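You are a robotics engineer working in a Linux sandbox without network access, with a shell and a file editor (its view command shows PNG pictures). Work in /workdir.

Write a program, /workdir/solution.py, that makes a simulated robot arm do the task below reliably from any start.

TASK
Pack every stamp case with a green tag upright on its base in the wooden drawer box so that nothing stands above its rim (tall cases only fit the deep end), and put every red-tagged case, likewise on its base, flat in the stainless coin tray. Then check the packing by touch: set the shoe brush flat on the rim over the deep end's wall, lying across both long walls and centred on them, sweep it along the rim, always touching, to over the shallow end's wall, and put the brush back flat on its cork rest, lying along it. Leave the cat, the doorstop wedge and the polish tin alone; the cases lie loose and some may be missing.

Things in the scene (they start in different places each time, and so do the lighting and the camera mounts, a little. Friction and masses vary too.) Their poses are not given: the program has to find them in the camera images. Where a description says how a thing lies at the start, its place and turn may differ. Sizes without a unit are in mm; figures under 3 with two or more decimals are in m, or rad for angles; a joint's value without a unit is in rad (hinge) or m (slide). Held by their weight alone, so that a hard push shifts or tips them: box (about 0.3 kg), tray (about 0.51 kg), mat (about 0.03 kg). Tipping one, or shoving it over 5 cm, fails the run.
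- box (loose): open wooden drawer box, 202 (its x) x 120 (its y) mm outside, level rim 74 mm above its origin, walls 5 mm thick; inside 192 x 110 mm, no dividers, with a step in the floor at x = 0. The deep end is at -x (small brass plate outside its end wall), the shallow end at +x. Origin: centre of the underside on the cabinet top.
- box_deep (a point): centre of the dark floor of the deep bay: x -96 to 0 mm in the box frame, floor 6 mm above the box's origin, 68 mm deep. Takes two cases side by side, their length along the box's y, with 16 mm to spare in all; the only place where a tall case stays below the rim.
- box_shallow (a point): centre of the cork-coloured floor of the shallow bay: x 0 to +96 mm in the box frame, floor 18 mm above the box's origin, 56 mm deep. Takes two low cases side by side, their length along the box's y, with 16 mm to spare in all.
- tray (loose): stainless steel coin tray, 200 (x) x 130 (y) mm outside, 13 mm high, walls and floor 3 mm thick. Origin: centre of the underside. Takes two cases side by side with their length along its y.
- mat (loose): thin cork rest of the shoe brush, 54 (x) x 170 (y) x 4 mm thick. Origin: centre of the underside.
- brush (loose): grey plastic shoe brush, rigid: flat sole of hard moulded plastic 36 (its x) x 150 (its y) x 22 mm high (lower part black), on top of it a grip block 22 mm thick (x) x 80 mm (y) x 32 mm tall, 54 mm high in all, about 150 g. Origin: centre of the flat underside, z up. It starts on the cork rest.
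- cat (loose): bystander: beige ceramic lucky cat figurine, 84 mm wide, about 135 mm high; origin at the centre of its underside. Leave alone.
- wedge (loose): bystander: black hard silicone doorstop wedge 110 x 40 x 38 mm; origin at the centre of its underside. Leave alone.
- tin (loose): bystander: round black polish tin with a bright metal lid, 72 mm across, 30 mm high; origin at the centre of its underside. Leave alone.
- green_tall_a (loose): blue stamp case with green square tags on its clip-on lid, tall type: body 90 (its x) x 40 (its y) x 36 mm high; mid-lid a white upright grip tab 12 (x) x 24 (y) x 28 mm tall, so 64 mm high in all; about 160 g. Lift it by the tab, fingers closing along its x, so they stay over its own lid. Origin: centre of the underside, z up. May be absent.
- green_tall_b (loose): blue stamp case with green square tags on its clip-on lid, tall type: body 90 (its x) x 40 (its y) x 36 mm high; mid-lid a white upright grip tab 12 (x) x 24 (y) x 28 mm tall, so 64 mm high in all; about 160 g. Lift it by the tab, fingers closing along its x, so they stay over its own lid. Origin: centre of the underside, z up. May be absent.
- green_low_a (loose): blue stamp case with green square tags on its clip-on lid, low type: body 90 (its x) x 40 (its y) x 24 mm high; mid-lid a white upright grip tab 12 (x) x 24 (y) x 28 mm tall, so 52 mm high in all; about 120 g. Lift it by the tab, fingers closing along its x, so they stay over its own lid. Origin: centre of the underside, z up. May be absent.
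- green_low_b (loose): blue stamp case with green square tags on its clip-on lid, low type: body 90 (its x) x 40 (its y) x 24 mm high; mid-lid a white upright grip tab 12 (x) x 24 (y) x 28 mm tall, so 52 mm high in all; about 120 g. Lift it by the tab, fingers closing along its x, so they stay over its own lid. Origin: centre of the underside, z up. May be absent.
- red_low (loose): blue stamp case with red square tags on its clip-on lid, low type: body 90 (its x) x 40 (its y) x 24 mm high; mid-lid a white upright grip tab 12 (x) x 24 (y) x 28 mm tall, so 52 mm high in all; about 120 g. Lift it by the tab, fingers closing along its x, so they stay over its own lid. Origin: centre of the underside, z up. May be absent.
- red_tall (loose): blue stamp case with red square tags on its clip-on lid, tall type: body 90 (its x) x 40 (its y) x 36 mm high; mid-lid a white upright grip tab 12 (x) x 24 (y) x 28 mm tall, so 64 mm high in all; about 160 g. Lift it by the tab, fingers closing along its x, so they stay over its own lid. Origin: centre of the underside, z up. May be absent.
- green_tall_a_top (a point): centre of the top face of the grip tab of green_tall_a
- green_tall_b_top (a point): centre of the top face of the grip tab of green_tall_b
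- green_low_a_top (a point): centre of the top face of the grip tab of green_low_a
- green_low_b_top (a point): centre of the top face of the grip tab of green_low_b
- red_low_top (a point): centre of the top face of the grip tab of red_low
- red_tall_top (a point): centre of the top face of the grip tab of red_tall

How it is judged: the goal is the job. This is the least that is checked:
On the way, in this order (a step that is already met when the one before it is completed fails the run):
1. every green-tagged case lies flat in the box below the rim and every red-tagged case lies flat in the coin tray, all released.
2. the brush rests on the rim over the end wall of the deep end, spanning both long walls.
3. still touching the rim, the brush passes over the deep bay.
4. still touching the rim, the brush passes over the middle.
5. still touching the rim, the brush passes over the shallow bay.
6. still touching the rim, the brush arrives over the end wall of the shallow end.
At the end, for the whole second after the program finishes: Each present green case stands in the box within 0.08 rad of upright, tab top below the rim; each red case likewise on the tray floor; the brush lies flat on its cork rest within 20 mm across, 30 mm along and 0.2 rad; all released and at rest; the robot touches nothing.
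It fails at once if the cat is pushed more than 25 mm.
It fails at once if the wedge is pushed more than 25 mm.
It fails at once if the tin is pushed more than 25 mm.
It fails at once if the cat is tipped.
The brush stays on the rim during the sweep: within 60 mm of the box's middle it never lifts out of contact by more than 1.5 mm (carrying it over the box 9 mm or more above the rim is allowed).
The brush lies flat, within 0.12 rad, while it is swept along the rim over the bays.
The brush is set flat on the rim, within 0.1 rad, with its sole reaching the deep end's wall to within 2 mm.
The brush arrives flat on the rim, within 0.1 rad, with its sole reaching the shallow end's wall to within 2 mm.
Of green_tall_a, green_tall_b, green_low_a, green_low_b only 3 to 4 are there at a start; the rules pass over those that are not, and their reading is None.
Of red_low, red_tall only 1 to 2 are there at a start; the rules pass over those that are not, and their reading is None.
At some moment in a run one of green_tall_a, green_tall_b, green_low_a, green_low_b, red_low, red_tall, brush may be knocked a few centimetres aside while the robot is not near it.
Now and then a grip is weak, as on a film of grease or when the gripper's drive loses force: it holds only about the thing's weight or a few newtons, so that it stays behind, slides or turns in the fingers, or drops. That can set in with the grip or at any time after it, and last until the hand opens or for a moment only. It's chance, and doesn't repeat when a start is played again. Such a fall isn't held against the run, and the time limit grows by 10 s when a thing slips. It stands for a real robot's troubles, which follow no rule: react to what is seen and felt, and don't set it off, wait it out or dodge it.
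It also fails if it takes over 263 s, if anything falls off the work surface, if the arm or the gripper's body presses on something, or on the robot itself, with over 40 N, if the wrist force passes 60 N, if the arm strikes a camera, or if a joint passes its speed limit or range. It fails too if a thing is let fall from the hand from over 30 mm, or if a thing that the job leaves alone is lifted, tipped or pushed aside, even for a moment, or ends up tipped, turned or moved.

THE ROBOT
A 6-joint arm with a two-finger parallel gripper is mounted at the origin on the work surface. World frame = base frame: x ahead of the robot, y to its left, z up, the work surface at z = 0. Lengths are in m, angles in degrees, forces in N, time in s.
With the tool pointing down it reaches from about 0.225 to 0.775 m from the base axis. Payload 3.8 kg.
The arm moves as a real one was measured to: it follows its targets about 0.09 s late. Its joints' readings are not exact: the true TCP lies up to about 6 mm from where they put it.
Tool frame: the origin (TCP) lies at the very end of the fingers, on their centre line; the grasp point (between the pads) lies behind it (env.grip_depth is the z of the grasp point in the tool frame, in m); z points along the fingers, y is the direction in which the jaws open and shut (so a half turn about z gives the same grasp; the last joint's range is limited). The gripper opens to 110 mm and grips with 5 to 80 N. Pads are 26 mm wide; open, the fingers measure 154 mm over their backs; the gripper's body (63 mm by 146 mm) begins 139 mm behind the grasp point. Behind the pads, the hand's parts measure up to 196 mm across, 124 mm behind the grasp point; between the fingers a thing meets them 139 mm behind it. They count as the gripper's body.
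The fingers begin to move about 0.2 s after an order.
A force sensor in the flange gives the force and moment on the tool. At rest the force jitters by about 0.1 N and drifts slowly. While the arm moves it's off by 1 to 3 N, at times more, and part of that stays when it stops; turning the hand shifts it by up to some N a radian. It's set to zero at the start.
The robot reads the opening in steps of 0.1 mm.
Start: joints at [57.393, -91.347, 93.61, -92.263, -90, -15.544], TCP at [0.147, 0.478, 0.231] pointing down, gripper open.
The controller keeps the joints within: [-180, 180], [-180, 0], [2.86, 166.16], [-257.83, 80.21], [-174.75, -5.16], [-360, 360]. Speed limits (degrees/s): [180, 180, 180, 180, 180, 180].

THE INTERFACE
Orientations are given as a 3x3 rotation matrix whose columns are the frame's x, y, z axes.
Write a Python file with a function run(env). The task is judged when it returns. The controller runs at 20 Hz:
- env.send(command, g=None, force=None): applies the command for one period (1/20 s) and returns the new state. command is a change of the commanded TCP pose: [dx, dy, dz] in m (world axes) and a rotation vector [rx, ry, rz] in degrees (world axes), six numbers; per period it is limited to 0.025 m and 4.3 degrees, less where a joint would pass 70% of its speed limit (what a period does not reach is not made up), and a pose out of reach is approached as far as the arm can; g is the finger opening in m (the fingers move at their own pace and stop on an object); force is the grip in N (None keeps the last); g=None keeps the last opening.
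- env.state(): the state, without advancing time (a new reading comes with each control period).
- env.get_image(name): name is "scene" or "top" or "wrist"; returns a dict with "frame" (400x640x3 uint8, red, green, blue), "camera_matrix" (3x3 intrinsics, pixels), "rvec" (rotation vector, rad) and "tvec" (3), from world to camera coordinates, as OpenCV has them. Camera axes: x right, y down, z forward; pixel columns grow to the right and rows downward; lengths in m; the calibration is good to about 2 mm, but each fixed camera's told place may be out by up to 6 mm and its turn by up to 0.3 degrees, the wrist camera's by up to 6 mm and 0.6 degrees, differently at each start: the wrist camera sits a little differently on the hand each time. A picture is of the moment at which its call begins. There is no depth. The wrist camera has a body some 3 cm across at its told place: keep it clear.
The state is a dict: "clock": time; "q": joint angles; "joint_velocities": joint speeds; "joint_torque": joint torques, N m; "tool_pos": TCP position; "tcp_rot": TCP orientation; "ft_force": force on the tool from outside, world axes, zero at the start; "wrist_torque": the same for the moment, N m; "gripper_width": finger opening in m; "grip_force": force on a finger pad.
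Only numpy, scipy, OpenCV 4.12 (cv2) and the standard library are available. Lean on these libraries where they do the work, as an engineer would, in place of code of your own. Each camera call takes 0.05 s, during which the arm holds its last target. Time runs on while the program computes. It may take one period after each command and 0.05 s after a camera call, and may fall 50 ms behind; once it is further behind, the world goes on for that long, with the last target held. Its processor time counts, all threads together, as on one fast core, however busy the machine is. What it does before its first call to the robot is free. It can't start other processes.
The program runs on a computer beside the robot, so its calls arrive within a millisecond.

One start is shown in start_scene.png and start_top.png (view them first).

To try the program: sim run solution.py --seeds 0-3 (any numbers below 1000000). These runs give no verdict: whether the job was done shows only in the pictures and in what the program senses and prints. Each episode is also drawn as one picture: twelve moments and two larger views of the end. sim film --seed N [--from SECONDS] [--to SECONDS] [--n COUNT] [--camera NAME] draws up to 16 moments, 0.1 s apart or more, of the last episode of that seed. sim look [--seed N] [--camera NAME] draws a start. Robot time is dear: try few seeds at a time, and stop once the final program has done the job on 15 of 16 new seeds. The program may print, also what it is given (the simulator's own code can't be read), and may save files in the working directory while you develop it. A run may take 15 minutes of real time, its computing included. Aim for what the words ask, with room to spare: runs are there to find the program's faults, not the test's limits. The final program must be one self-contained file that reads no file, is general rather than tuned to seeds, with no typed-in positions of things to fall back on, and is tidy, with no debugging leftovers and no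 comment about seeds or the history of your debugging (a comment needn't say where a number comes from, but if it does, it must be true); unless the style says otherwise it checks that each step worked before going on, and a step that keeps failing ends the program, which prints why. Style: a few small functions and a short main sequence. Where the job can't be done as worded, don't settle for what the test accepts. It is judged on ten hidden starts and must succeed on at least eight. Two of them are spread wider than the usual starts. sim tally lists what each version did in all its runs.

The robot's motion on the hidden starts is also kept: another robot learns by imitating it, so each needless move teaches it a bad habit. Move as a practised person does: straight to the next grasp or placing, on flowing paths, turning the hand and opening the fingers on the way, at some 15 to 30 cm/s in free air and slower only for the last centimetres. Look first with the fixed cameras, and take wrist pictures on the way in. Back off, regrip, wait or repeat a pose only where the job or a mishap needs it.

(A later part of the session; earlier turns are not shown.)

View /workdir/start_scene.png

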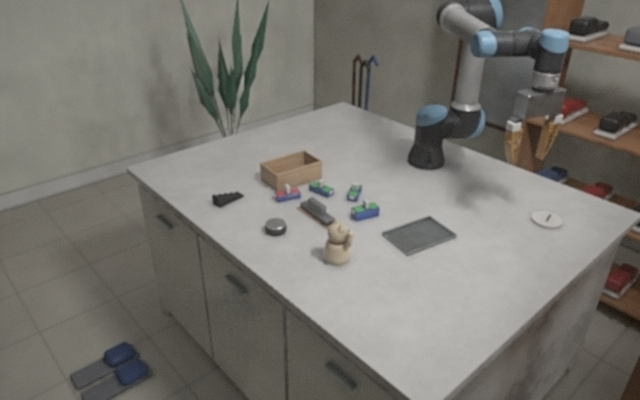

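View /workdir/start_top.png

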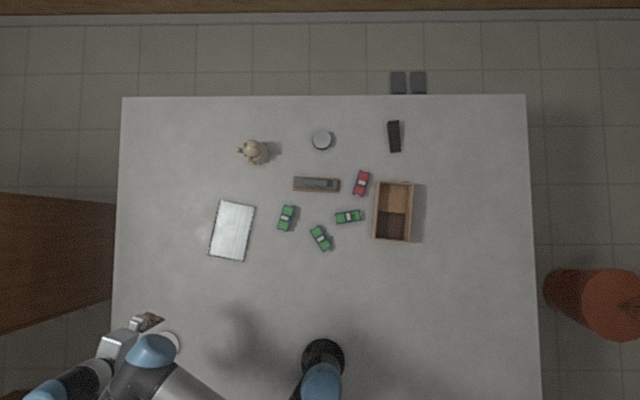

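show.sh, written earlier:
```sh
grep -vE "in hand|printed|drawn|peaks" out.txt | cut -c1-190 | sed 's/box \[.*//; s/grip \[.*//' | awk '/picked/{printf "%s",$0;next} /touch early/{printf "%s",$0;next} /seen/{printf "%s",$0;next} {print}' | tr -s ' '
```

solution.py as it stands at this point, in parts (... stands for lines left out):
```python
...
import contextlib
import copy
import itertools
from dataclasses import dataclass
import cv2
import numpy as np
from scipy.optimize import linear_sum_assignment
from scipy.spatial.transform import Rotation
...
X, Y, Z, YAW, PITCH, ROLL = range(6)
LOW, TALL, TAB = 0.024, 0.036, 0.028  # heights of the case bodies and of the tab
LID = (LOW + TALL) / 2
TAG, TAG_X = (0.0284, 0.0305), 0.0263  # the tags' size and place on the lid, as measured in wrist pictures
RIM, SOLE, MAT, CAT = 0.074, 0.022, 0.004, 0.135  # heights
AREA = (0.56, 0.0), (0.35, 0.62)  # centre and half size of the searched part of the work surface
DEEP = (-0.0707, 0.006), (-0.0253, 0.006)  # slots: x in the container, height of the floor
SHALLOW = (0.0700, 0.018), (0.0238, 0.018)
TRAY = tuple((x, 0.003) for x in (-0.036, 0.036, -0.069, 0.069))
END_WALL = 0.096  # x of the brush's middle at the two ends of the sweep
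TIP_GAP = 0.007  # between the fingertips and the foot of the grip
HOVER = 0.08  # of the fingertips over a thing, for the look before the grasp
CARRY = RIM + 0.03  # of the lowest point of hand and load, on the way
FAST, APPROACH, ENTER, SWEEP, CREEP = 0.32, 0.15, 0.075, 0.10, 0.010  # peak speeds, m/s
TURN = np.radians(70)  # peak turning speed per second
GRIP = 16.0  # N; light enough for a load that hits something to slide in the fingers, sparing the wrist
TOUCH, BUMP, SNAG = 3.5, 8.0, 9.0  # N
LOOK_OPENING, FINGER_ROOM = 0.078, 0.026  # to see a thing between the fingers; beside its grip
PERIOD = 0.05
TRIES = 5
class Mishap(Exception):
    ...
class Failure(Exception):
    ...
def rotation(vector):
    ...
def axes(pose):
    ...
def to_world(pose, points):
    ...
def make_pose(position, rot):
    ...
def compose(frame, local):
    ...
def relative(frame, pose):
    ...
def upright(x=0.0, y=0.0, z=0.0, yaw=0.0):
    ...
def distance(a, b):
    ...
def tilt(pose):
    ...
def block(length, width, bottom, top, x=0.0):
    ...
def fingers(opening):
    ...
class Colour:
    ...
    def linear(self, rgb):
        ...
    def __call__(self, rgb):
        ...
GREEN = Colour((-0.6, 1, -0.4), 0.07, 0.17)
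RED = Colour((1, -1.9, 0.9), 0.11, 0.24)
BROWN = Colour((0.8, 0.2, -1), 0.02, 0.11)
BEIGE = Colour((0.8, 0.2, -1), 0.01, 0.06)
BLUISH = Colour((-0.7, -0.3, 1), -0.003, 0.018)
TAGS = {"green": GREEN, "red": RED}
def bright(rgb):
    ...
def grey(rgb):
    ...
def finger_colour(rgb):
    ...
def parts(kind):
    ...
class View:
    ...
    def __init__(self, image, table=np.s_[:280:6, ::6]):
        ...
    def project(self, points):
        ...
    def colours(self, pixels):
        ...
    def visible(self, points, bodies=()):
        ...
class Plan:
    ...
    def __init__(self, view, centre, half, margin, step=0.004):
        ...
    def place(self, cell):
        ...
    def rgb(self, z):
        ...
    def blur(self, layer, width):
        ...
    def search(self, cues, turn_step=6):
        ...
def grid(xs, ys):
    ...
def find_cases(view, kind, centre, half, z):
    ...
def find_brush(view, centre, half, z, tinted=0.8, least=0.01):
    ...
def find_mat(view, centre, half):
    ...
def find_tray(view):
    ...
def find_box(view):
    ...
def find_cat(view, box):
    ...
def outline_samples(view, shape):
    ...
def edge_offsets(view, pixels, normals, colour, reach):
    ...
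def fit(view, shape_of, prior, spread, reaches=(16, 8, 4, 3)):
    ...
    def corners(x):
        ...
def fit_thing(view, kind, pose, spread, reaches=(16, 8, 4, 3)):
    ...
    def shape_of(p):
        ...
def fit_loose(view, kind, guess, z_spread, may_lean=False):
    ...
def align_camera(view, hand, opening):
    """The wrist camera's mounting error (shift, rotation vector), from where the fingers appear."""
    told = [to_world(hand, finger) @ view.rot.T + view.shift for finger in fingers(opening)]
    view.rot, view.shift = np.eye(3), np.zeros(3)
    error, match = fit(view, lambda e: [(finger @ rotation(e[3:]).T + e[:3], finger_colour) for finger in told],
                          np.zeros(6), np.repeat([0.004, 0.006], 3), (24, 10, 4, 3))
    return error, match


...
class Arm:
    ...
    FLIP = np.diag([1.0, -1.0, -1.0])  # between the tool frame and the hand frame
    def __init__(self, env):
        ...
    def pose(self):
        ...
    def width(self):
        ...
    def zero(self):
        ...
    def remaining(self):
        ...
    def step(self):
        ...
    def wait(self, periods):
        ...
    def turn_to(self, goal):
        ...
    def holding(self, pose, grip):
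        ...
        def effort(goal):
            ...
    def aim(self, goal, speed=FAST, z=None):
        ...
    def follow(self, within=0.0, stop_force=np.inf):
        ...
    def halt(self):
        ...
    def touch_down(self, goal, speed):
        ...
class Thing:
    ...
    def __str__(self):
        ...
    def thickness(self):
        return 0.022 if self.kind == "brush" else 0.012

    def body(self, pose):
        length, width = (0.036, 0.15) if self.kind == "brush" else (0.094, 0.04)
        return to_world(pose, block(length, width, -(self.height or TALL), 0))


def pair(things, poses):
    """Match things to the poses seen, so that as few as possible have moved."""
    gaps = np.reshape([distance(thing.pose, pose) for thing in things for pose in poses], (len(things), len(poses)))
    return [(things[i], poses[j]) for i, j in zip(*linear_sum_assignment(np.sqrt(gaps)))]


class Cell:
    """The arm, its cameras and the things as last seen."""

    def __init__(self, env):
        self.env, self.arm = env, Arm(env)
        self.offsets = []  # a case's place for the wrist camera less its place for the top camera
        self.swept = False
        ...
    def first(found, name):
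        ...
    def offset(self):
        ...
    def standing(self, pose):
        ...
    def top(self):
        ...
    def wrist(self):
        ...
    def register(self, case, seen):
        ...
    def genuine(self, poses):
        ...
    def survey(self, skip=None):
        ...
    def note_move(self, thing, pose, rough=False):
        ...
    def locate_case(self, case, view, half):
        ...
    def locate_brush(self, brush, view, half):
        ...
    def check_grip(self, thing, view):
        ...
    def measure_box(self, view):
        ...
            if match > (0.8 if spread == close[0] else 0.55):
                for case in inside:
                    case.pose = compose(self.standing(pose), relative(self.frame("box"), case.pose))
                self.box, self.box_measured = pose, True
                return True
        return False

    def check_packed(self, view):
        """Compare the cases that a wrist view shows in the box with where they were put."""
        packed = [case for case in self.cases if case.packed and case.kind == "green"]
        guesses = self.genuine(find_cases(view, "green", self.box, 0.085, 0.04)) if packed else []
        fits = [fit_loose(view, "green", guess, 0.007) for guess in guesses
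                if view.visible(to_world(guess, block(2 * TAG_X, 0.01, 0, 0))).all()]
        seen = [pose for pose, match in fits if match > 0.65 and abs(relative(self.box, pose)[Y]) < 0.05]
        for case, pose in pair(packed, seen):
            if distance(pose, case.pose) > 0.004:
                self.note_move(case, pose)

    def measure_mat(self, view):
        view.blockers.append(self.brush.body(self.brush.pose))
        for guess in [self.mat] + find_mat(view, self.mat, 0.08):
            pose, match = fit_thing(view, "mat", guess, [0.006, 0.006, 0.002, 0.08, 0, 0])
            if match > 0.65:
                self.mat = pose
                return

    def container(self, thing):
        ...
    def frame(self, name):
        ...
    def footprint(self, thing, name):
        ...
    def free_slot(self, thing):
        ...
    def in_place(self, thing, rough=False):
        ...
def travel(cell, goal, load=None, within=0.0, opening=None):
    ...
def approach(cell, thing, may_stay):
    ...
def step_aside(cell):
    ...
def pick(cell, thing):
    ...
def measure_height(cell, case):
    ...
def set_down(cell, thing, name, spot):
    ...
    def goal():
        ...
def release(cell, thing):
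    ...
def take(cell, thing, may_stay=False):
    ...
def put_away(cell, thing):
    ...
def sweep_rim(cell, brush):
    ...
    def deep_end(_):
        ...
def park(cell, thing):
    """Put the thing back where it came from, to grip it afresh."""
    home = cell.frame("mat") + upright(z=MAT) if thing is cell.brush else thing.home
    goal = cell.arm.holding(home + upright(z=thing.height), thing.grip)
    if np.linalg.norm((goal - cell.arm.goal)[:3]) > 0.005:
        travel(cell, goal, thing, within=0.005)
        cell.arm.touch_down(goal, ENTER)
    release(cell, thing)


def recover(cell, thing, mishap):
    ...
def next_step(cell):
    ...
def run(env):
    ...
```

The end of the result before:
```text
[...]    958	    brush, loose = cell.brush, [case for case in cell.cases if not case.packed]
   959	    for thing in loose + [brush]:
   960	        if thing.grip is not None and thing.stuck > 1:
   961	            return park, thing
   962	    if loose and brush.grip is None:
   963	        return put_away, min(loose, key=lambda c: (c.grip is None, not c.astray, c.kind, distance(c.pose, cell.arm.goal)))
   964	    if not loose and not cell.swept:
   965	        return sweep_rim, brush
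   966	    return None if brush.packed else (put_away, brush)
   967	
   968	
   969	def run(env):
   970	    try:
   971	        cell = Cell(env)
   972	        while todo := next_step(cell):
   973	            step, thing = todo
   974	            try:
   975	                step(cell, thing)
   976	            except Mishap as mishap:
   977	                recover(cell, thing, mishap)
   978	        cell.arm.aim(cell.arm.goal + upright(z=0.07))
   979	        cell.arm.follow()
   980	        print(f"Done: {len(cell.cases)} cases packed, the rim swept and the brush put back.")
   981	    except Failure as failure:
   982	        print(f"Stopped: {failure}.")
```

```bash
cd /workdir; cat hook.py; cat show.sh; cat v5.py; grep -n "31586" -B60 out.txt | cut -c1-220 | tail -90; cat t8.py
```

```text

import pickle as _pk
_run=run; _L=[]; _P=[]
def _f(p): return np.round(np.array(p)*1e3,1).tolist()
def _wrap(name,post):
    f=globals()[name]
    def g(*a,**k):
        r=f(*a,**k); post(r,*a); return r
    globals()[name]=g
_E=[]
def _t(): return '%.1f'%_E[0].state()['clock']
_wrap('approach',lambda r,c,t,_:print(_t(),'seen',t.kind,_f(t.pose)))
_wrap('pick',lambda r,c,t:print(_t(),' picked lid',_f(t.pose[2]),t.height,'grip',_f(t.grip[:3])))
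_wrap('release',lambda r,c,t:print(_t(),' released',_f(relative({'green':c.box,'red':c.tray,'brush':c.mat}[t.kind],t.pose)),'box',_f(c.box[:4])))
def _sw(r,c,z):
    n=[l for l in _L if l[0]['clock']>c.arm.state['clock']-3.0]
    F=np.array([l[0]['ft_force'] for l in n]); print(_t(),'sweep F',np.round(F[::5,2]-_Z[-1]).tolist(),'z',[round(float(l[0]['tool_pos'][2]*1e3),1) for l in n[::14]],'Fh',np.hypot(*(F[:,:2]-F[0,:2]).T).max().round(1),'mat',_f(c.mat[:4]))
_wrap('sweep_rim',_sw)
_td=Arm.touch_down;_Z=[]
def _td2(self,*a):
    r=_td(self,*a); _Z.append(r); print(_t(),' touch early',_f(self.goal[2]-a[0][2]),'F',np.round(max(self.forces[-4:])-r,1)); return r
Arm.touch_down=_td2
_cg=Cell.check_grip
def _cg2(self,t,*a):
    _cg(self,t,*a); print(_t(),' in hand',_f(t.grip))
Cell.check_grip=_cg2
class _Env:
    def __init__(s,e): s.e=e; s.state=e.state
    def send(s,c,g=None,f=None):
        c,g=_inject(s,c,g); r=s.e.send(c,g,f); _L.append((r,c)); return r
    def get_image(s,n):
        st=s.e.state(); im=s.e.get_image(n); _P.append(dict(im,s=st,name=n)); return im
def _inject(s,c,g): return c,g
def run(env):
    _E.append(env)
    try: _run(_Env(env))
    finally:
        k='%d'%(abs(_P[1]['tvec'].sum())*1e6%1e5); print('log',k)
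        pass
        _pk.dump((_P,_L),open('d/r%s.pkl'%k,'wb'))
grep -vE "in hand|printed|drawn|peaks" out.txt | cut -c1-190 | sed 's/box \[.*//; s/grip \[.*//' | awk '/picked/{printf "%s",$0;next} /touch early/{printf "%s",$0;next} /seen/{printf "%s",$0;next} {print}' | tr -s ' '
import pickle,cv2,numpy as np,sys
ims=[]
for a in sys.argv[1:]:
    k,t0,t1=a.split(':'); P,L=pickle.load(open(f'd/r{k}.pkl','rb'))
    for p in P:
        if float(t0)<=p['s']['clock']<=float(t1): ims.append(cv2.putText(p['frame'][...,::-1].copy(),'%s %.2f'%(k,p['s']['clock']),(5,20),0,.7,(0,255,255),2))
ims=ims[:12]
while len(ims)%3: ims.append(ims[0]*0)
cv2.imwrite('o.png',np.vstack([np.hstack(ims[k:k+3]) for k in range(0,len(ims),3)]))
85-    7.4  released [-70.7, 0.0, 40.9, 1571.4, -3.4, 4.0] box [519.4, 233.4, 1.7, 6235.8]
86-    8.5 seen green [482.3, 41.9, 23.8, 1206.2, 0.0, 0.0]
87-    9.7  picked lid 23.9 0.024 grip [0.1, 0.0, -6.8]
88-    11.2  in hand [0.0, 0.1, -6.8, -1573.2, -0.0, -0.0]
89-    13.2  touch early 0.8 F 5.6
90-    13.6  released [70.1, -0.0, 40.9, 1570.2, -6.9, -2.3] box [519.5, 233.3, 2.3, 6236.9]
91-    15.5 seen green [413.4, -81.0, 34.5, -1249.1, 0.0, 0.0]
92-    16.6  picked lid 35.1 0.036 grip [-0.2, 0.0, -6.4]
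93-    18.6  in hand [-0.7, 0.1, -6.4, 1571.2, -0.0, -0.0]
94-    21.0  touch early -0.1 F 8.3
95-    21.4  released [-25.2, 0.2, 40.6, -1568.9, -7.3, 8.4] box [519.5, 233.3, 2.1, 6236.2]
96-    23.5 seen green [682.6, -145.6, 25.4, -380.0, 0.0, 0.0]
97-    24.7  picked lid 25.5 0.024 grip [-0.0, 0.0, -6.8]
98-    The green case has moved by 6 mm.
99-    27.1  in hand [-0.1, 0.2, -6.8, 1569.7, 0.0, 0.0]
100-    The green case has moved by 95 mm.
101-    29.1  touch early 0.8 F 4.9
102-    29.5  released [23.9, 0.2, 41.2, -1569.5, 1.0, -1.7] box [520.3, 237.4, 1.9, 6185.1]
103-    30.9 seen green [494.1, 237.4, 41.4, -1644.5, 0.0, 0.0]
104-    32.1  picked lid 41.4 0.024 grip [-0.0, 0.0, -7.0]
105-    At 32.1 s, green case: there is no free place for it.
106-    35.4  touch early 10.1 F 31.6
107-    35.8  released [-17.7, -198.3, 34.2, -1835.8, -10.1, 4.4] box [520.3, 237.4, 1.9, 6185.1]
108-    37.2 seen green [543.7, 235.7, 41.1, 1474.1, 0.0, 0.0]
109-    37.9 seen green [589.5, 230.5, 41.5, 1483.8, 0.0, 0.0]
110-    39.1  picked lid 41.5 0.036 grip [-0.0, 0.0, -7.0]
111-    40.1  in hand [-0.4, 0.0, -7.0, -1572.2, -0.0, 0.0]
112-    43.7  touch early -13.2 F 7.3
113-    43.8  in hand [-0.4, 0.0, -7.0, -1571.8, -0.0, 0.0]
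114-    At 43.7 s, green case: it touched down -13 mm from the expected height.
115-    44.6  in hand [-0.4, 0.0, -7.0, -1572.2, -0.0, 0.0]
116-    48.2  touch early -13.2 F 8.9
117-    48.3  in hand [-0.4, 0.1, -7.0, -1572.4, -0.0, 0.0]
118-    At 48.2 s, green case: it touched down -13 mm from the expected height.
119-    54.2  touch early -13.7 F 4.5
120-    54.6  released [-74.7, -327.6, 21.8, 1988.2, -5.9, 1.2] box [520.1, 237.5, 2.0, 6185.1]
121-    55.0 seen green [413.7, -81.1, 23.8, -1252.3, 0.0, 0.0]
122-    56.2  picked lid 23.8 0.036 grip [-0.0, 0.0, -7.0]
123-    The green case has moved by 11 mm.
124-    58.3  in hand [-0.1, 0.1, -7.0, 1568.5, 0.0, 0.0]
125-    61.8  touch early -11.6 F 8.2
126-    61.9  in hand [-0.1, 0.1, -7.0, 1570.7, 0.0, 0.0]
127-    At 61.8 s, green case: it touched down -12 mm from the expected height.
128-    62.7  in hand [-0.1, 0.1, -7.0, 1569.3, 0.0, -0.0]
129-    66.2  touch early -11.6 F 9.4
130-    66.2  in hand [-0.1, 0.0, -7.0, 1570.6, 0.0, -0.0]
131-    At 66.2 s, green case: it touched down -12 mm from the expected height.
132-    72.0  touch early -12.2 F 5.9
133-    72.4  released [-74.5, -327.6, 21.7, -1153.3, 5.0, 0.2] box [520.2, 237.5, 2.2, 6184.6]
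134-    72.8 seen green [413.8, -81.2, 23.9, -1251.1, 0.0, 0.0]
135-    74.0  picked lid 23.9 0.036 grip [-0.0, 0.0, -7.0]
136-    76.1  in hand [-0.1, 0.1, -7.0, 1568.9, 0.0, 0.0]
137-    79.6  touch early -11.6 F 9.1
138-    79.7  in hand [-0.0, 0.1, -7.0, 1570.4, 0.0, 0.0]
139-    At 79.6 s, green case: it touched down -12 mm from the expected height.
140-    80.5  in hand [-0.1, 0.1, -7.0, 1569.2, 0.0, -0.0]
141-    84.0  touch early -11.6 F 9.3
142-    84.0  in hand [-0.1, 0.1, -7.0, 1570.6, 0.0, -0.0]
143-    At 84.0 s, green case: it touched down -12 mm from the expected height.
144-    Stopped: the green case went wrong 6 times.
145:    log 31586
from t6 import *
def draw(view,kind,p,im=None,col=(0,255,255)):
    if im is None: im=cv2.resize(view.frame[...,::-1],None,fx=2,fy=2,interpolation=cv2.INTER_CUBIC)
    for c,_ in parts(kind): cv2.polylines(im,[cv2.convexHull(((view.project(to_world(p,c))*2+.5)*16).astype('i4'))],True,col,1,cv2.LINE_AA,4)
    return im
if __name__=='__main__':
  P=pickle.load(open('d/r51505.pkl','rb'))[0]; ims=[]
  for v in views(P):
    if 34<v.t<42:
        G=find_brush(v,[.688,.097],.11,.025); R=[fit_thing(v,'brush',g,[.005,.005,.003,.1,0,0],(10,6,4,3)) for g in G]
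        print(round(v.t,1),[g[[0,1,3]]*1e3 for g in G],[(p[:4]*1e3,float(round(m,2))) for p,m in R])
        p=max(R,key=lambda r:r[1])[0]; im=draw(v,'brush',p); u=v.project(to_world(upright(.658,.17,.02),[0,0,0]))*2
        ims.append(cv2.getRectSubPix(im,(500,500),tuple(map(float,u))))
        ims.append(cv2.getRectSubPix(cv2.cvtColor(cv2.resize(np.uint8(255*BLUISH(v.frame/v.surface)),None,fx=2,fy=2),cv2.COLOR_GRAY2BGR),(500,500),tuple(map(float,u))))
  cv2.imwrite('o.png',np.vstack([np.hstack(ims[k:k+4]) for k in (0,4)]))
  for k,c in((51505,[.688,.097]),(56968,[.705,-.083]),(35361,[.706,.09]),(21884,[.678,.062])):
    for p in pickle.load(open(f'd/r{k}.pkl','rb'))[0]:
      if p['name']=='top':
        v=View(p,np.s_[100:300:5,130:510:5]); print(k,round(p['s']['clock']),[[(q[:2]*1e3) for q in find_brush(v,c,.1,.025,l)] for l in(.05,.1,.2,.3)])
```

```bash
cd /workdir; cat t6.py; python3 v5.py 31586:25.5:30; sed -n 76,86p out.txt
```

View /workdir/o.png

```text
from solution import *
import solution as S,pickle,time
np.set_printoptions(precision=1,suppress=True,linewidth=200)
def hand(s): return make_pose(s['tool_pos'],s['tcp_rot']@Arm.FLIP)
def views(P):
    m=align_camera(View(P[0]),hand(P[0]['s']),.11046)[0]
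    for p in P[1:]:
        if p.get('name')=='top': continue
        v=View(p); R=rotation(m[3:]); v.rot,v.shift=R@v.rot,R@v.shift+m[:3]; s=p['s']
        v.blockers=[to_world(hand(s),f) for f in fingers(s['gripper_width'])]; v.t=s['clock'];v.hand=hand(s);v.w=s['gripper_width']
        yield v
if __name__=='__main__':
  R=[]
  for P in [pickle.load(open(f'd/r{k}.pkl','rb'))[0] for k in(21884,56968)]+[pickle.load(open(f'd/p{k}.pkl','rb'))[1] for k in(480,425)]:
    mat=None
    for v in views(P):
        if v.w<.03: continue
        for kind in TAGS:
          for g in find_cases(v,kind,v.hand,.12,.03):
            u=v.project(g[:3])
            if u[1]>205 or u[1]<60: continue
            f=lambda p:[(to_world(p[:6],block(p[6],p[7],0,0,x)),TAGS[kind]) for x in(-TAG_X,TAG_X)]+[(to_world(p[:6],block(.012,.024,0,TAB)),None)]
            p,m=fit(v,f,np.r_[g,.029,.029],np.array([.005,.005,.01,.1,0,0,.002,.002]),(8,4,3,3)); 
            if m>.9: R.append(p[[2,6,7]]*1e3)
        for c in([.688,.099],[.675,.065],[.697,-.08]):
          if distance(c,v.hand)<.025 and v.hand[2]>.08:
            t=time.time(); G=find_brush(v,v.hand,.07,.026); t=time.time()-t
            print(round(v.t,1),round(t,3),[(p[:4]*1e3,float(round(m,2))) for p,m in (fit_thing(v,'brush',g,[.004,.004,.005,.06,0,0],(10,6,4,3)) for g in G[:3])]);break
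  R=np.array(R);print(len(R),R[:,1:].mean(0),R[:,1:].std(0),np.sort(R[:,0]))
    Done: 5 cases packed, the rim swept and the brush put back.
    log 16327
seed 6: ran (85.41 s, 0.21 s of it while the program computed)
  peaks (forces smoothed over 0.04 s; joint_speed as a share of its limit): {'wrist_N': 27.94, 'joint_speed': 0.46}
  printed:
    2.4 seen green [420.4, 91.1, 35.4, 1364.7, 0.0, 0.0]
    3.5  picked lid 35.7 0.036 grip [0.0, 0.0, -6.7]
    4.7  in hand [-0.1, 0.1, -6.7, -1573.2, -0.0, -0.0]
    7.0  touch early 0.2 F 4.0
    7.4  released [-70.7, 0.0, 40.9, 1571.4, -3.4, 4.0] box [519.4, 233.4, 1.7, 6235.8]
    8.5 seen green [482.3, 41.9, 23.8, 1206.2, 0.0, 0.0]
```

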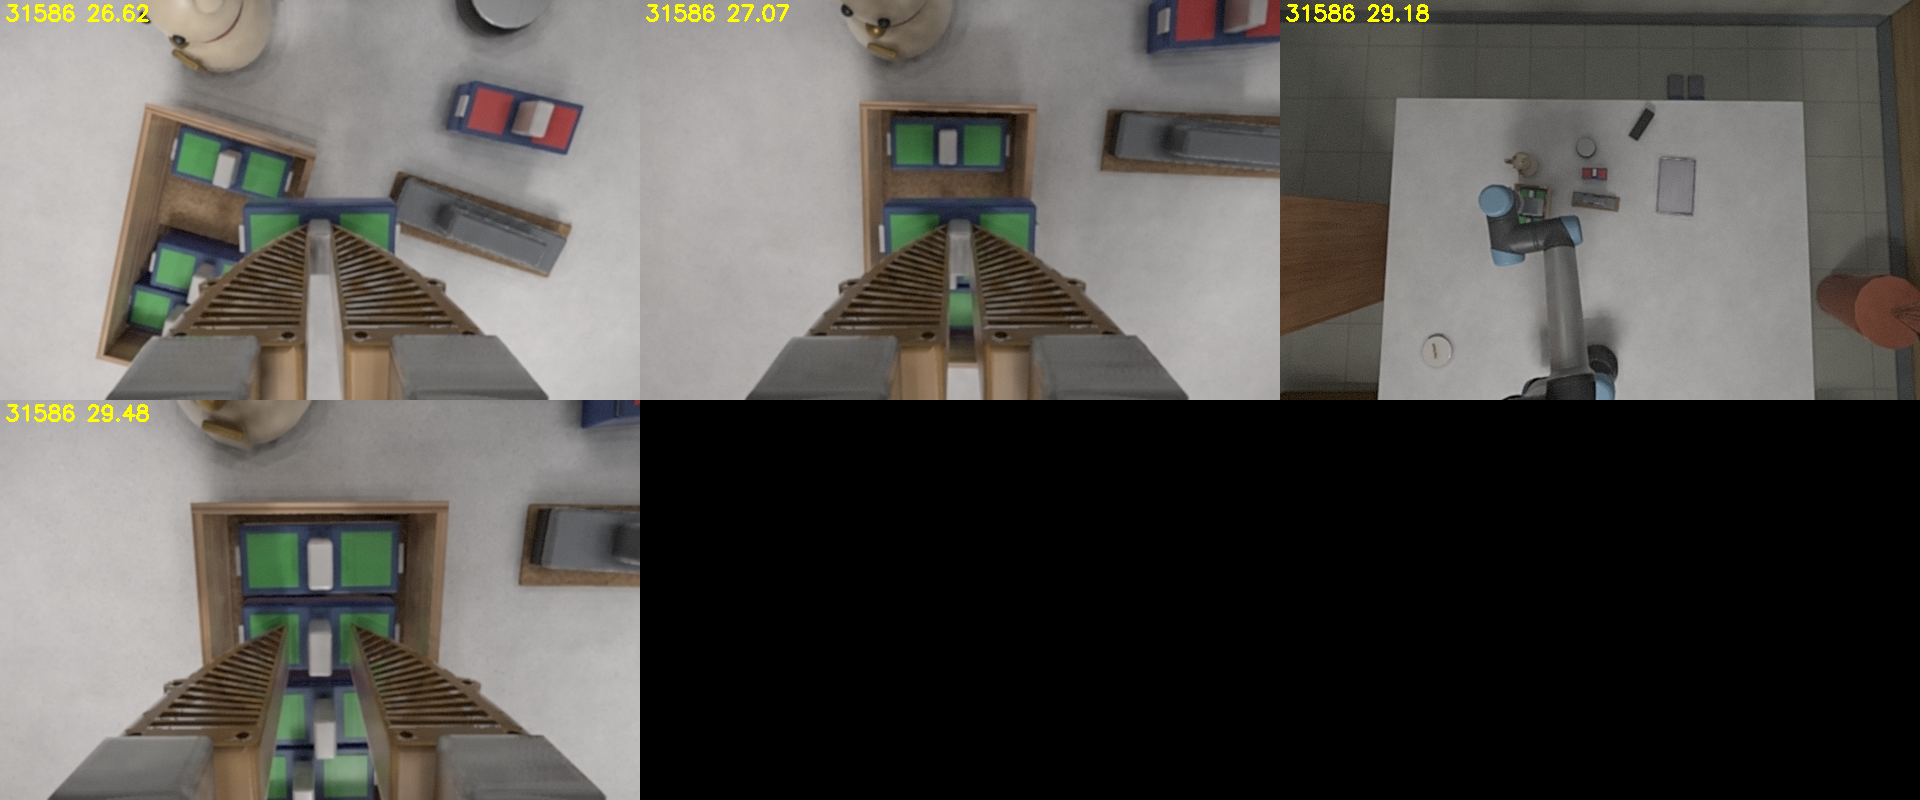

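```bash
cd /workdir; cat > t20.py <<'E'
from t6 import *
P=pickle.load(open('d/r31586.pkl','rb'))[0]
box=upright(.5203,.2374,.0019,6.1851)
for v in views(P):
    if 26<v.t<28:
        held=to_world(compose(v.hand,upright(0,0,-.0068,np.pi/2)),block(.094,.04,-.024,0)); v.blockers.append(held)
        for g in find_cases(v,'green',box,.085,.04):
            p,m=fit_loose(v,'green',g,.007)
            print(round(v.t,2),relative(box,g)[:4]*1e3,v.visible(to_world(g,block(2*TAG_X,.01,0,0))).all(),relative(box,p)[:4]*1e3,round(m,2))
E
python3 t20.py
```

```text
26.62 [  71.1    2.    38.1 1538. ] True [  70.2   -0.1   40.3 1582.5] 1.0
26.62 [ -48.2   30.4   38.1 -163.7] True [ -51.5   28.8   41.1 -182. ] 0.39
26.62 [   43.2   -81.2    38.1 -1341.8] False [   43.2   -81.2    38.1 -1341.8] 0.0
27.07 [  67.2    1.6   38.1 1538. ] True [  70.2    0.1   40.1 1582.8] 1.0
27.07 [    7.8    -8.3    38.1 -1472.7] False [    7.8    -8.3    38.1 -1472.7] 0.0
```

```bash
cd /workdir; cat > t21.py <<'E'
from t6 import *
P=pickle.load(open('d/r31586.pkl','rb'))[0]
box=upright(.5195,.2333,.0021,6.2362)
for v in views(P):
    if 26<v.t<28:
        held=to_world(compose(v.hand,upright(0,0,-.0068,np.pi/2)),block(.094,.04,-.024,0)); v.blockers.append(held)
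        for x,h in((-.07,.036),(-.025,.036),(.07,.024)): v.blockers.append(to_world(compose(box,upright(x,0,.041,np.pi/2)),block(.094,.04,-h,0)))
        for s,r in (0.002, (6, 4, 3)), (0.01, (24, 10, 4, 3)):
            p,m=fit_thing(v,'box',box,[s,s,.003,8*s,0,0],r); print(round(v.t,2),s,p[:4]*1e3,round(m,2))
E
python3 t21.py; cat ed.py
```

```text
26.62 0.002 [ 520.3  236.     2.6 6196.7] 0.67
26.62 0.01 [ 514.   237.4    1.9 6186.7] 0.85
27.07 0.002 [ 520.3  237.3    2.1 6187.4] 1.0
27.07 0.01 [ 520.3  237.5    2.  6185.1] 1.0
s=open('solution.py').read()
def rep(a,b,new):
    global s
    i=s.index(a); j=s.index(b,i) if b else len(s); s=s[:i]+new+s[j:]
def sub(a,b):
    global s
    assert a in s,a
    s=s.replace(a,b)
def save(): open('solution.py','w').write(s)
```

```bash
cd /workdir; python3 - <<'E'
from ed import *
rep('def pair(','class Cell:','''def pair(things, poses):
    """Match things to the poses seen, so that as few as possible have moved, and none further than a knock goes."""
    gaps = np.reshape([distance(thing.pose, pose) for thing in things for pose in poses], (len(things), len(poses)))
    return [(things[i], poses[j]) for i, j in zip(*linear_sum_assignment(np.sqrt(gaps)))
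            if things[i].astray or gaps[i, j] < (0.07 if things[i].packed else 0.15)]


''')
rep('    def check_packed(','    def measure_mat(','''    def check_packed(self, view):
        """Compare the cases that a wrist view shows in the box with where they were put."""
        known = [case for case in self.cases if case.kind == "green" and case.height and case.grip is None]
        guesses = self.genuine(find_cases(view, "green", self.box, 0.085, 0.04)) if known else []
        fits = [fit_loose(view, "green", guess, 0.007) for guess in guesses
                if view.visible(to_world(guess, block(2 * TAG_X, 0.01, 0, 0))).all()]
        seen = [pose for pose, match in fits if match > 0.65 and abs(relative(self.box, pose)[Y]) < 0.05]
        for case, pose in pair(known, seen):
            if distance(pose, case.pose) > 0.004:
                self.note_move(case, pose)
            if not case.packed and self.in_place(case):
                case.packed, case.astray = True, False

''')
sub('''    """Put the thing back where it came from, to grip it afresh."""''','''    """Put the thing back where it came from, to grip and measure it afresh."""''')
sub('''        cell.arm.touch_down(goal, ENTER)
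    release(cell, thing)
''','''        cell.arm.touch_down(goal, ENTER)
    release(cell, thing)
    if thing is not cell.brush and thing.pose[Z] < cell.standing(home)[Z] + TALL + 0.005:
        thing.height = 0.0
''')
save()
E
awk 'length>125' solution.py; cat solution.py hook.py > dev.py; sim run dev.py --seeds 6,105 > out.txt; sh show.sh
```

```text
        awaited = name == "box" and any(case is not thing and case.kind == "green" and not case.packed for case in self.cases)
seed 6: ran (67.69 s, 0.09 s of it while the program computed)
 2.3 seen green [420.4, 91.1, 35.2, 1364.4, 0.0, 0.0] 3.4 picked lid 35.6 0.036 7.0 touch early -0.0 F 10.1 7.3 released [-70.5, 0.1, 40.9, 1569.3, -7.1, 1.4] 
 8.4 seen green [482.3, 41.9, 23.9, 1206.4, 0.0, 0.0] 9.7 picked lid 24.0 0.024 13.0 touch early 1.4 F 5.2 13.4 released [70.1, -0.0, 42.1, 1570.2, -5.4, -3.6] 
 15.2 seen green [413.4, -81.0, 34.6, -1249.7, 0.0, 0.0] 16.3 picked lid 35.2 0.036 At 16.6 s, green case: it slipped out of the fingers.
 17.9 seen green [413.3, -80.9, 34.4, -1253.6, 0.0, 0.0] 19.0 picked lid 34.4 0.036 The green case has moved by 11 mm.
 At 20.6 s, green case: there is no free place for it.
 24.6 touch early -1.6 F 9.6 25.1 released [-66.8, -331.5, 34.4, -1125.5, -9.8, -1.8] 
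 27.6 seen green [454.7, 257.8, 41.5, 1472.2, 0.0, 0.0] 28.7 picked lid 41.5 0.036 31.8 touch early -0.6 F 9.6 32.2 released [-70.6, 0.1, 40.6, 1571.2, -6.1, 2.1] 
 33.9 seen green [414.3, -81.3, 36.0, -1249.8, 0.0, 0.0] 35.0 picked lid 36.0 0.036 39.4 touch early 0.7 F 3.6 39.8 released [-25.4, 0.2, 40.3, -1568.5, -6.1, 7.0] 
 42.0 seen green [682.6, -145.6, 25.6, -378.5, 0.0, 0.0] 43.2 picked lid 25.6 0.024 47.6 touch early 0.8 F 5.3 48.0 released [23.8, 0.2, 41.0, -1569.2, 0.4, 3.2] 
 49.4 seen red [668.3, 15.4, 37.5, -1589.7, 0.0, 0.0] 50.4 picked lid 37.4 0.036 53.5 touch early 1.2 F 5.2 53.9 released [-36.4, -0.0, 40.4, -1570.6, -9.4, -1.2] 
 55.8 seen brush [576.8, 14.1, 26.0, -159.7, 0.0, 0.0] 57.0 picked lid 26.0 0.022 59.9 touch early -0.6 F 8.3 62.9 sweep F [8.0, 6.0, 4.0, 5.0, 6.0, 7.0, 8.0, 8.0, 8.0, 7.0, 8.0, 8.0] z [102.3, 102.4, 102.7, 103.0, 103.3] Fh 2.1 mat [573.6, 9.1, -0.3, -117.5]
 65.5 touch early -0.2 F 7.9 65.8 released [0.1, -0.1, 28.7, 4.9, -14.1, 40.3] 
 Done: 5 cases packed, the rim swept and the brush put back.
 log 31586
seed 105: ran (73.2 s)
 2.1 seen green [470.9, 174.8, 23.6, 741.1, 0.0, 0.0] 3.4 picked lid 23.8 0.024 6.9 touch early 0.7 F 5.5 7.3 released [70.1, -0.0, 41.9, 1571.0, 0.3, -2.0] 
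 9.1 seen green [479.4, 72.9, 24.2, 359.8, 0.0, 0.0] 10.3 picked lid 24.5 0.024 14.3 touch early 1.2 F 3.9 14.7 released [23.8, -0.0, 41.5, 1572.4, 3.4, -2.5] 
 16.8 seen green [452.6, -19.3, 36.3, 470.1, 0.0, 0.0] 17.8 picked lid 36.3 0.036 22.4 touch early 0.7 F 3.9 22.9 released [-70.4, -0.1, 41.6, 1571.2, -0.4, -1.2] 
 25.1 seen green [628.6, 4.0, 36.7, -1154.9, 0.0, 0.0] 26.1 picked lid 37.1 0.036 The green case has moved by 54 mm.
 At 28.1 s, green case: there is no free place for it.
 32.4 touch early 0.8 F 3.6 32.8 released [167.4, -382.8, 36.0, -1159.5, 9.6, -2.6] 
 35.6 seen green [426.8, 391.0, 28.2, -1532.6, 0.0, 0.0] 36.8 picked lid 28.2 0.024 40.0 touch early -2.1 F 7.6 40.4 released [23.9, 0.1, 40.9, -1567.7, 0.2, 3.8] 
 42.5 seen green [628.4, 3.4, 36.7, -1144.5, 0.0, 0.0] 43.6 picked lid 36.9 0.036 48.5 touch early -0.1 F 8.1 48.9 released [-24.9, -0.1, 41.6, -1570.0, 13.3, -3.7] 
 51.2 seen red [556.3, -70.5, 25.9, -764.0, 0.0, 0.0] 52.4 picked lid 25.5 0.024 56.1 touch early -4.5 F 4.7 56.5 released [-35.6, 0.0, 28.3, -1569.9, -3.7, 15.6] 
 59.2 seen brush [704.3, 121.7, 26.5, -65.2, 0.0, 0.0] 60.4 picked lid 26.5 0.022 64.5 touch early -1.5 F 9.0 67.5 sweep F [7.0, 4.0, 5.0, 4.0, 5.0, 5.0, 6.0, 7.0, 8.0, 7.0, 7.0, 7.0] z [102.0, 102.1, 102.3, 102.6, 102.9] Fh 2.0 mat [706.2, 124.5, -0.4, -60.9]
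 71.0 touch early -0.1 F 5.8 71.5 released [0.3, 0.3, 28.9, 0.3, -2.8, 21.5] 
 Done: 5 cases packed, the rim swept and the brush put back.
 log 33137
2 run
```

```bash
cd /workdir; python3 - <<'E'
from ed import *
sub('''any(case is not thing and case.kind == "green" and not case.packed for case in self.cases)
''','''any(c is not thing and c.kind == "green" and not c.packed for c in self.cases)
''')
sub('''    error, match = fit(view, lambda e: [(finger @ rotation(e[3:]).T + e[:3], finger_colour) for finger in told],
                          np.zeros(6), np.repeat([0.004, 0.006], 3), (24, 10, 4, 3))
    return error, match
''','''    return fit(view, lambda e: [(finger @ rotation(e[3:]).T + e[:3], finger_colour) for finger in told],
               np.zeros(6), np.repeat([0.004, 0.006], 3), (24, 10, 4, 3))
''')
sub('''(shift, rotation vector), from where the fingers appear."""''','''(shift, rotation vector), from where the fingers appear, and the match."""''')
save()
E
awk 'length>125' solution.py; python3 -c "import solution"; md5sum solution.py; sim run solution.py --seeds 200-207 | grep -v printed
```

```text
8472dbd094b15a6b591b15302274df41  solution.py
seed 200: ran (49.56 s, 0.06 s of it while the program computed)
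  peaks (forces smoothed over 0.04 s; joint_speed as a share of its limit): {'wrist_N': 8.53, 'joint_speed': 0.55}
    Done: 4 cases packed, the rim swept and the brush put back.
seed 201: ran (53.45 s)
  peaks (forces smoothed over 0.04 s; joint_speed as a share of its limit): {'wrist_N': 9.66, 'joint_speed': 0.54}
    The green case has moved by 12 mm.
    Done: 5 cases packed, the rim swept and the brush put back.
seed 202: ran (92.08 s, 0.23 s of it while the program computed)
  peaks (forces smoothed over 0.04 s; joint_speed as a share of its limit): {'wrist_N': 9.78, 'joint_speed': 0.55}
    The green case has moved by 11 mm.
    At 14.6 s, green case: there is no free place for it.
    The green case has moved by 11 mm.
    At 32.6 s, green case: there is no free place for it.
    Done: 5 cases packed, the rim swept and the brush put back.
seed 203: ran (55.38 s, 0.13 s of it while the program computed)
  peaks (forces smoothed over 0.04 s; joint_speed as a share of its limit): {'wrist_N': 14.49, 'joint_speed': 0.58}
    The brush has moved by 58 mm.
    The green case has moved by 5 mm.
    The green case has moved by 4 mm.
    Done: 5 cases packed, the rim swept and the brush put back.
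seed 204: ran (75.53 s, 0.13 s of it while the program computed)
  peaks (forces smoothed over 0.04 s; joint_speed as a share of its limit): {'wrist_N': 8.57, 'joint_speed': 0.46}
    At 23.2 s, green case: it slipped out of the fingers.
    At 34.4 s, red case: it slipped out of the fingers.
    The green case has moved by 6 mm.
    At 55.0 s, brush: the wrist camera does not find the box.
    At 55.2 s, brush: the wrist camera does not find the box.
    Done: 5 cases packed, the rim swept and the brush put back.
seed 205: ran (57.5 s, 0.1 s of it while the program computed)
  peaks (forces smoothed over 0.04 s; joint_speed as a share of its limit): {'wrist_N': 7.65, 'joint_speed': 0.49}
    The green case has moved by 29 mm.
    The green case has moved by 4 mm.
    At 40.7 s, brush: the wrist camera does not find the box.
    At 41.0 s, brush: the wrist camera does not find the box.
    At 48.3 s, brush: the wrist camera does not find the box.
    At 48.5 s, brush: the wrist camera does not find the box.
    At 55.9 s, brush: the wrist camera does not find the box.
    At 56.1 s, brush: the wrist camera does not find the box.
    Stopped: the brush went wrong 6 times.
seed 206: ran (88.61 s, 0.06 s of it while the program computed)
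  peaks (forces smoothed over 0.04 s; joint_speed as a share of its limit): {'wrist_N': 9.5, 'joint_speed': 0.53}
    The green case has moved by 21 mm.
    The green case has moved by 4 mm.
    The green case has moved by 8 mm.
    Done: 6 cases packed, the rim swept and the brush put back.
seed 207: ran (68.55 s, 0.05 s of it while the program computed)
  peaks (forces smoothed over 0.04 s; joint_speed as a share of its limit): {'wrist_N': 11.26, 'joint_speed': 0.53}
    The red case has moved by 26 mm.
    At 45.1 s, brush: a case has to be packed again first.
    Done: 5 cases packed, the rim swept and the brush put back.
seed 200 drawn, picture: /workdir/pics/film_64_200.png
seed 201 drawn, picture: /workdir/pics/film_64_201.png
seed 202 drawn, picture: /workdir/pics/film_64_202.png
seed 203 drawn, picture: /workdir/pics/film_64_203.png
seed 204 drawn, picture: /workdir/pics/film_64_204.png
seed 205 drawn, picture: /workdir/pics/film_64_205.png
seed 206 drawn, picture: /workdir/pics/film_64_206.png
seed 207 drawn, picture: /workdir/pics/film_64_207.png
8 run
```

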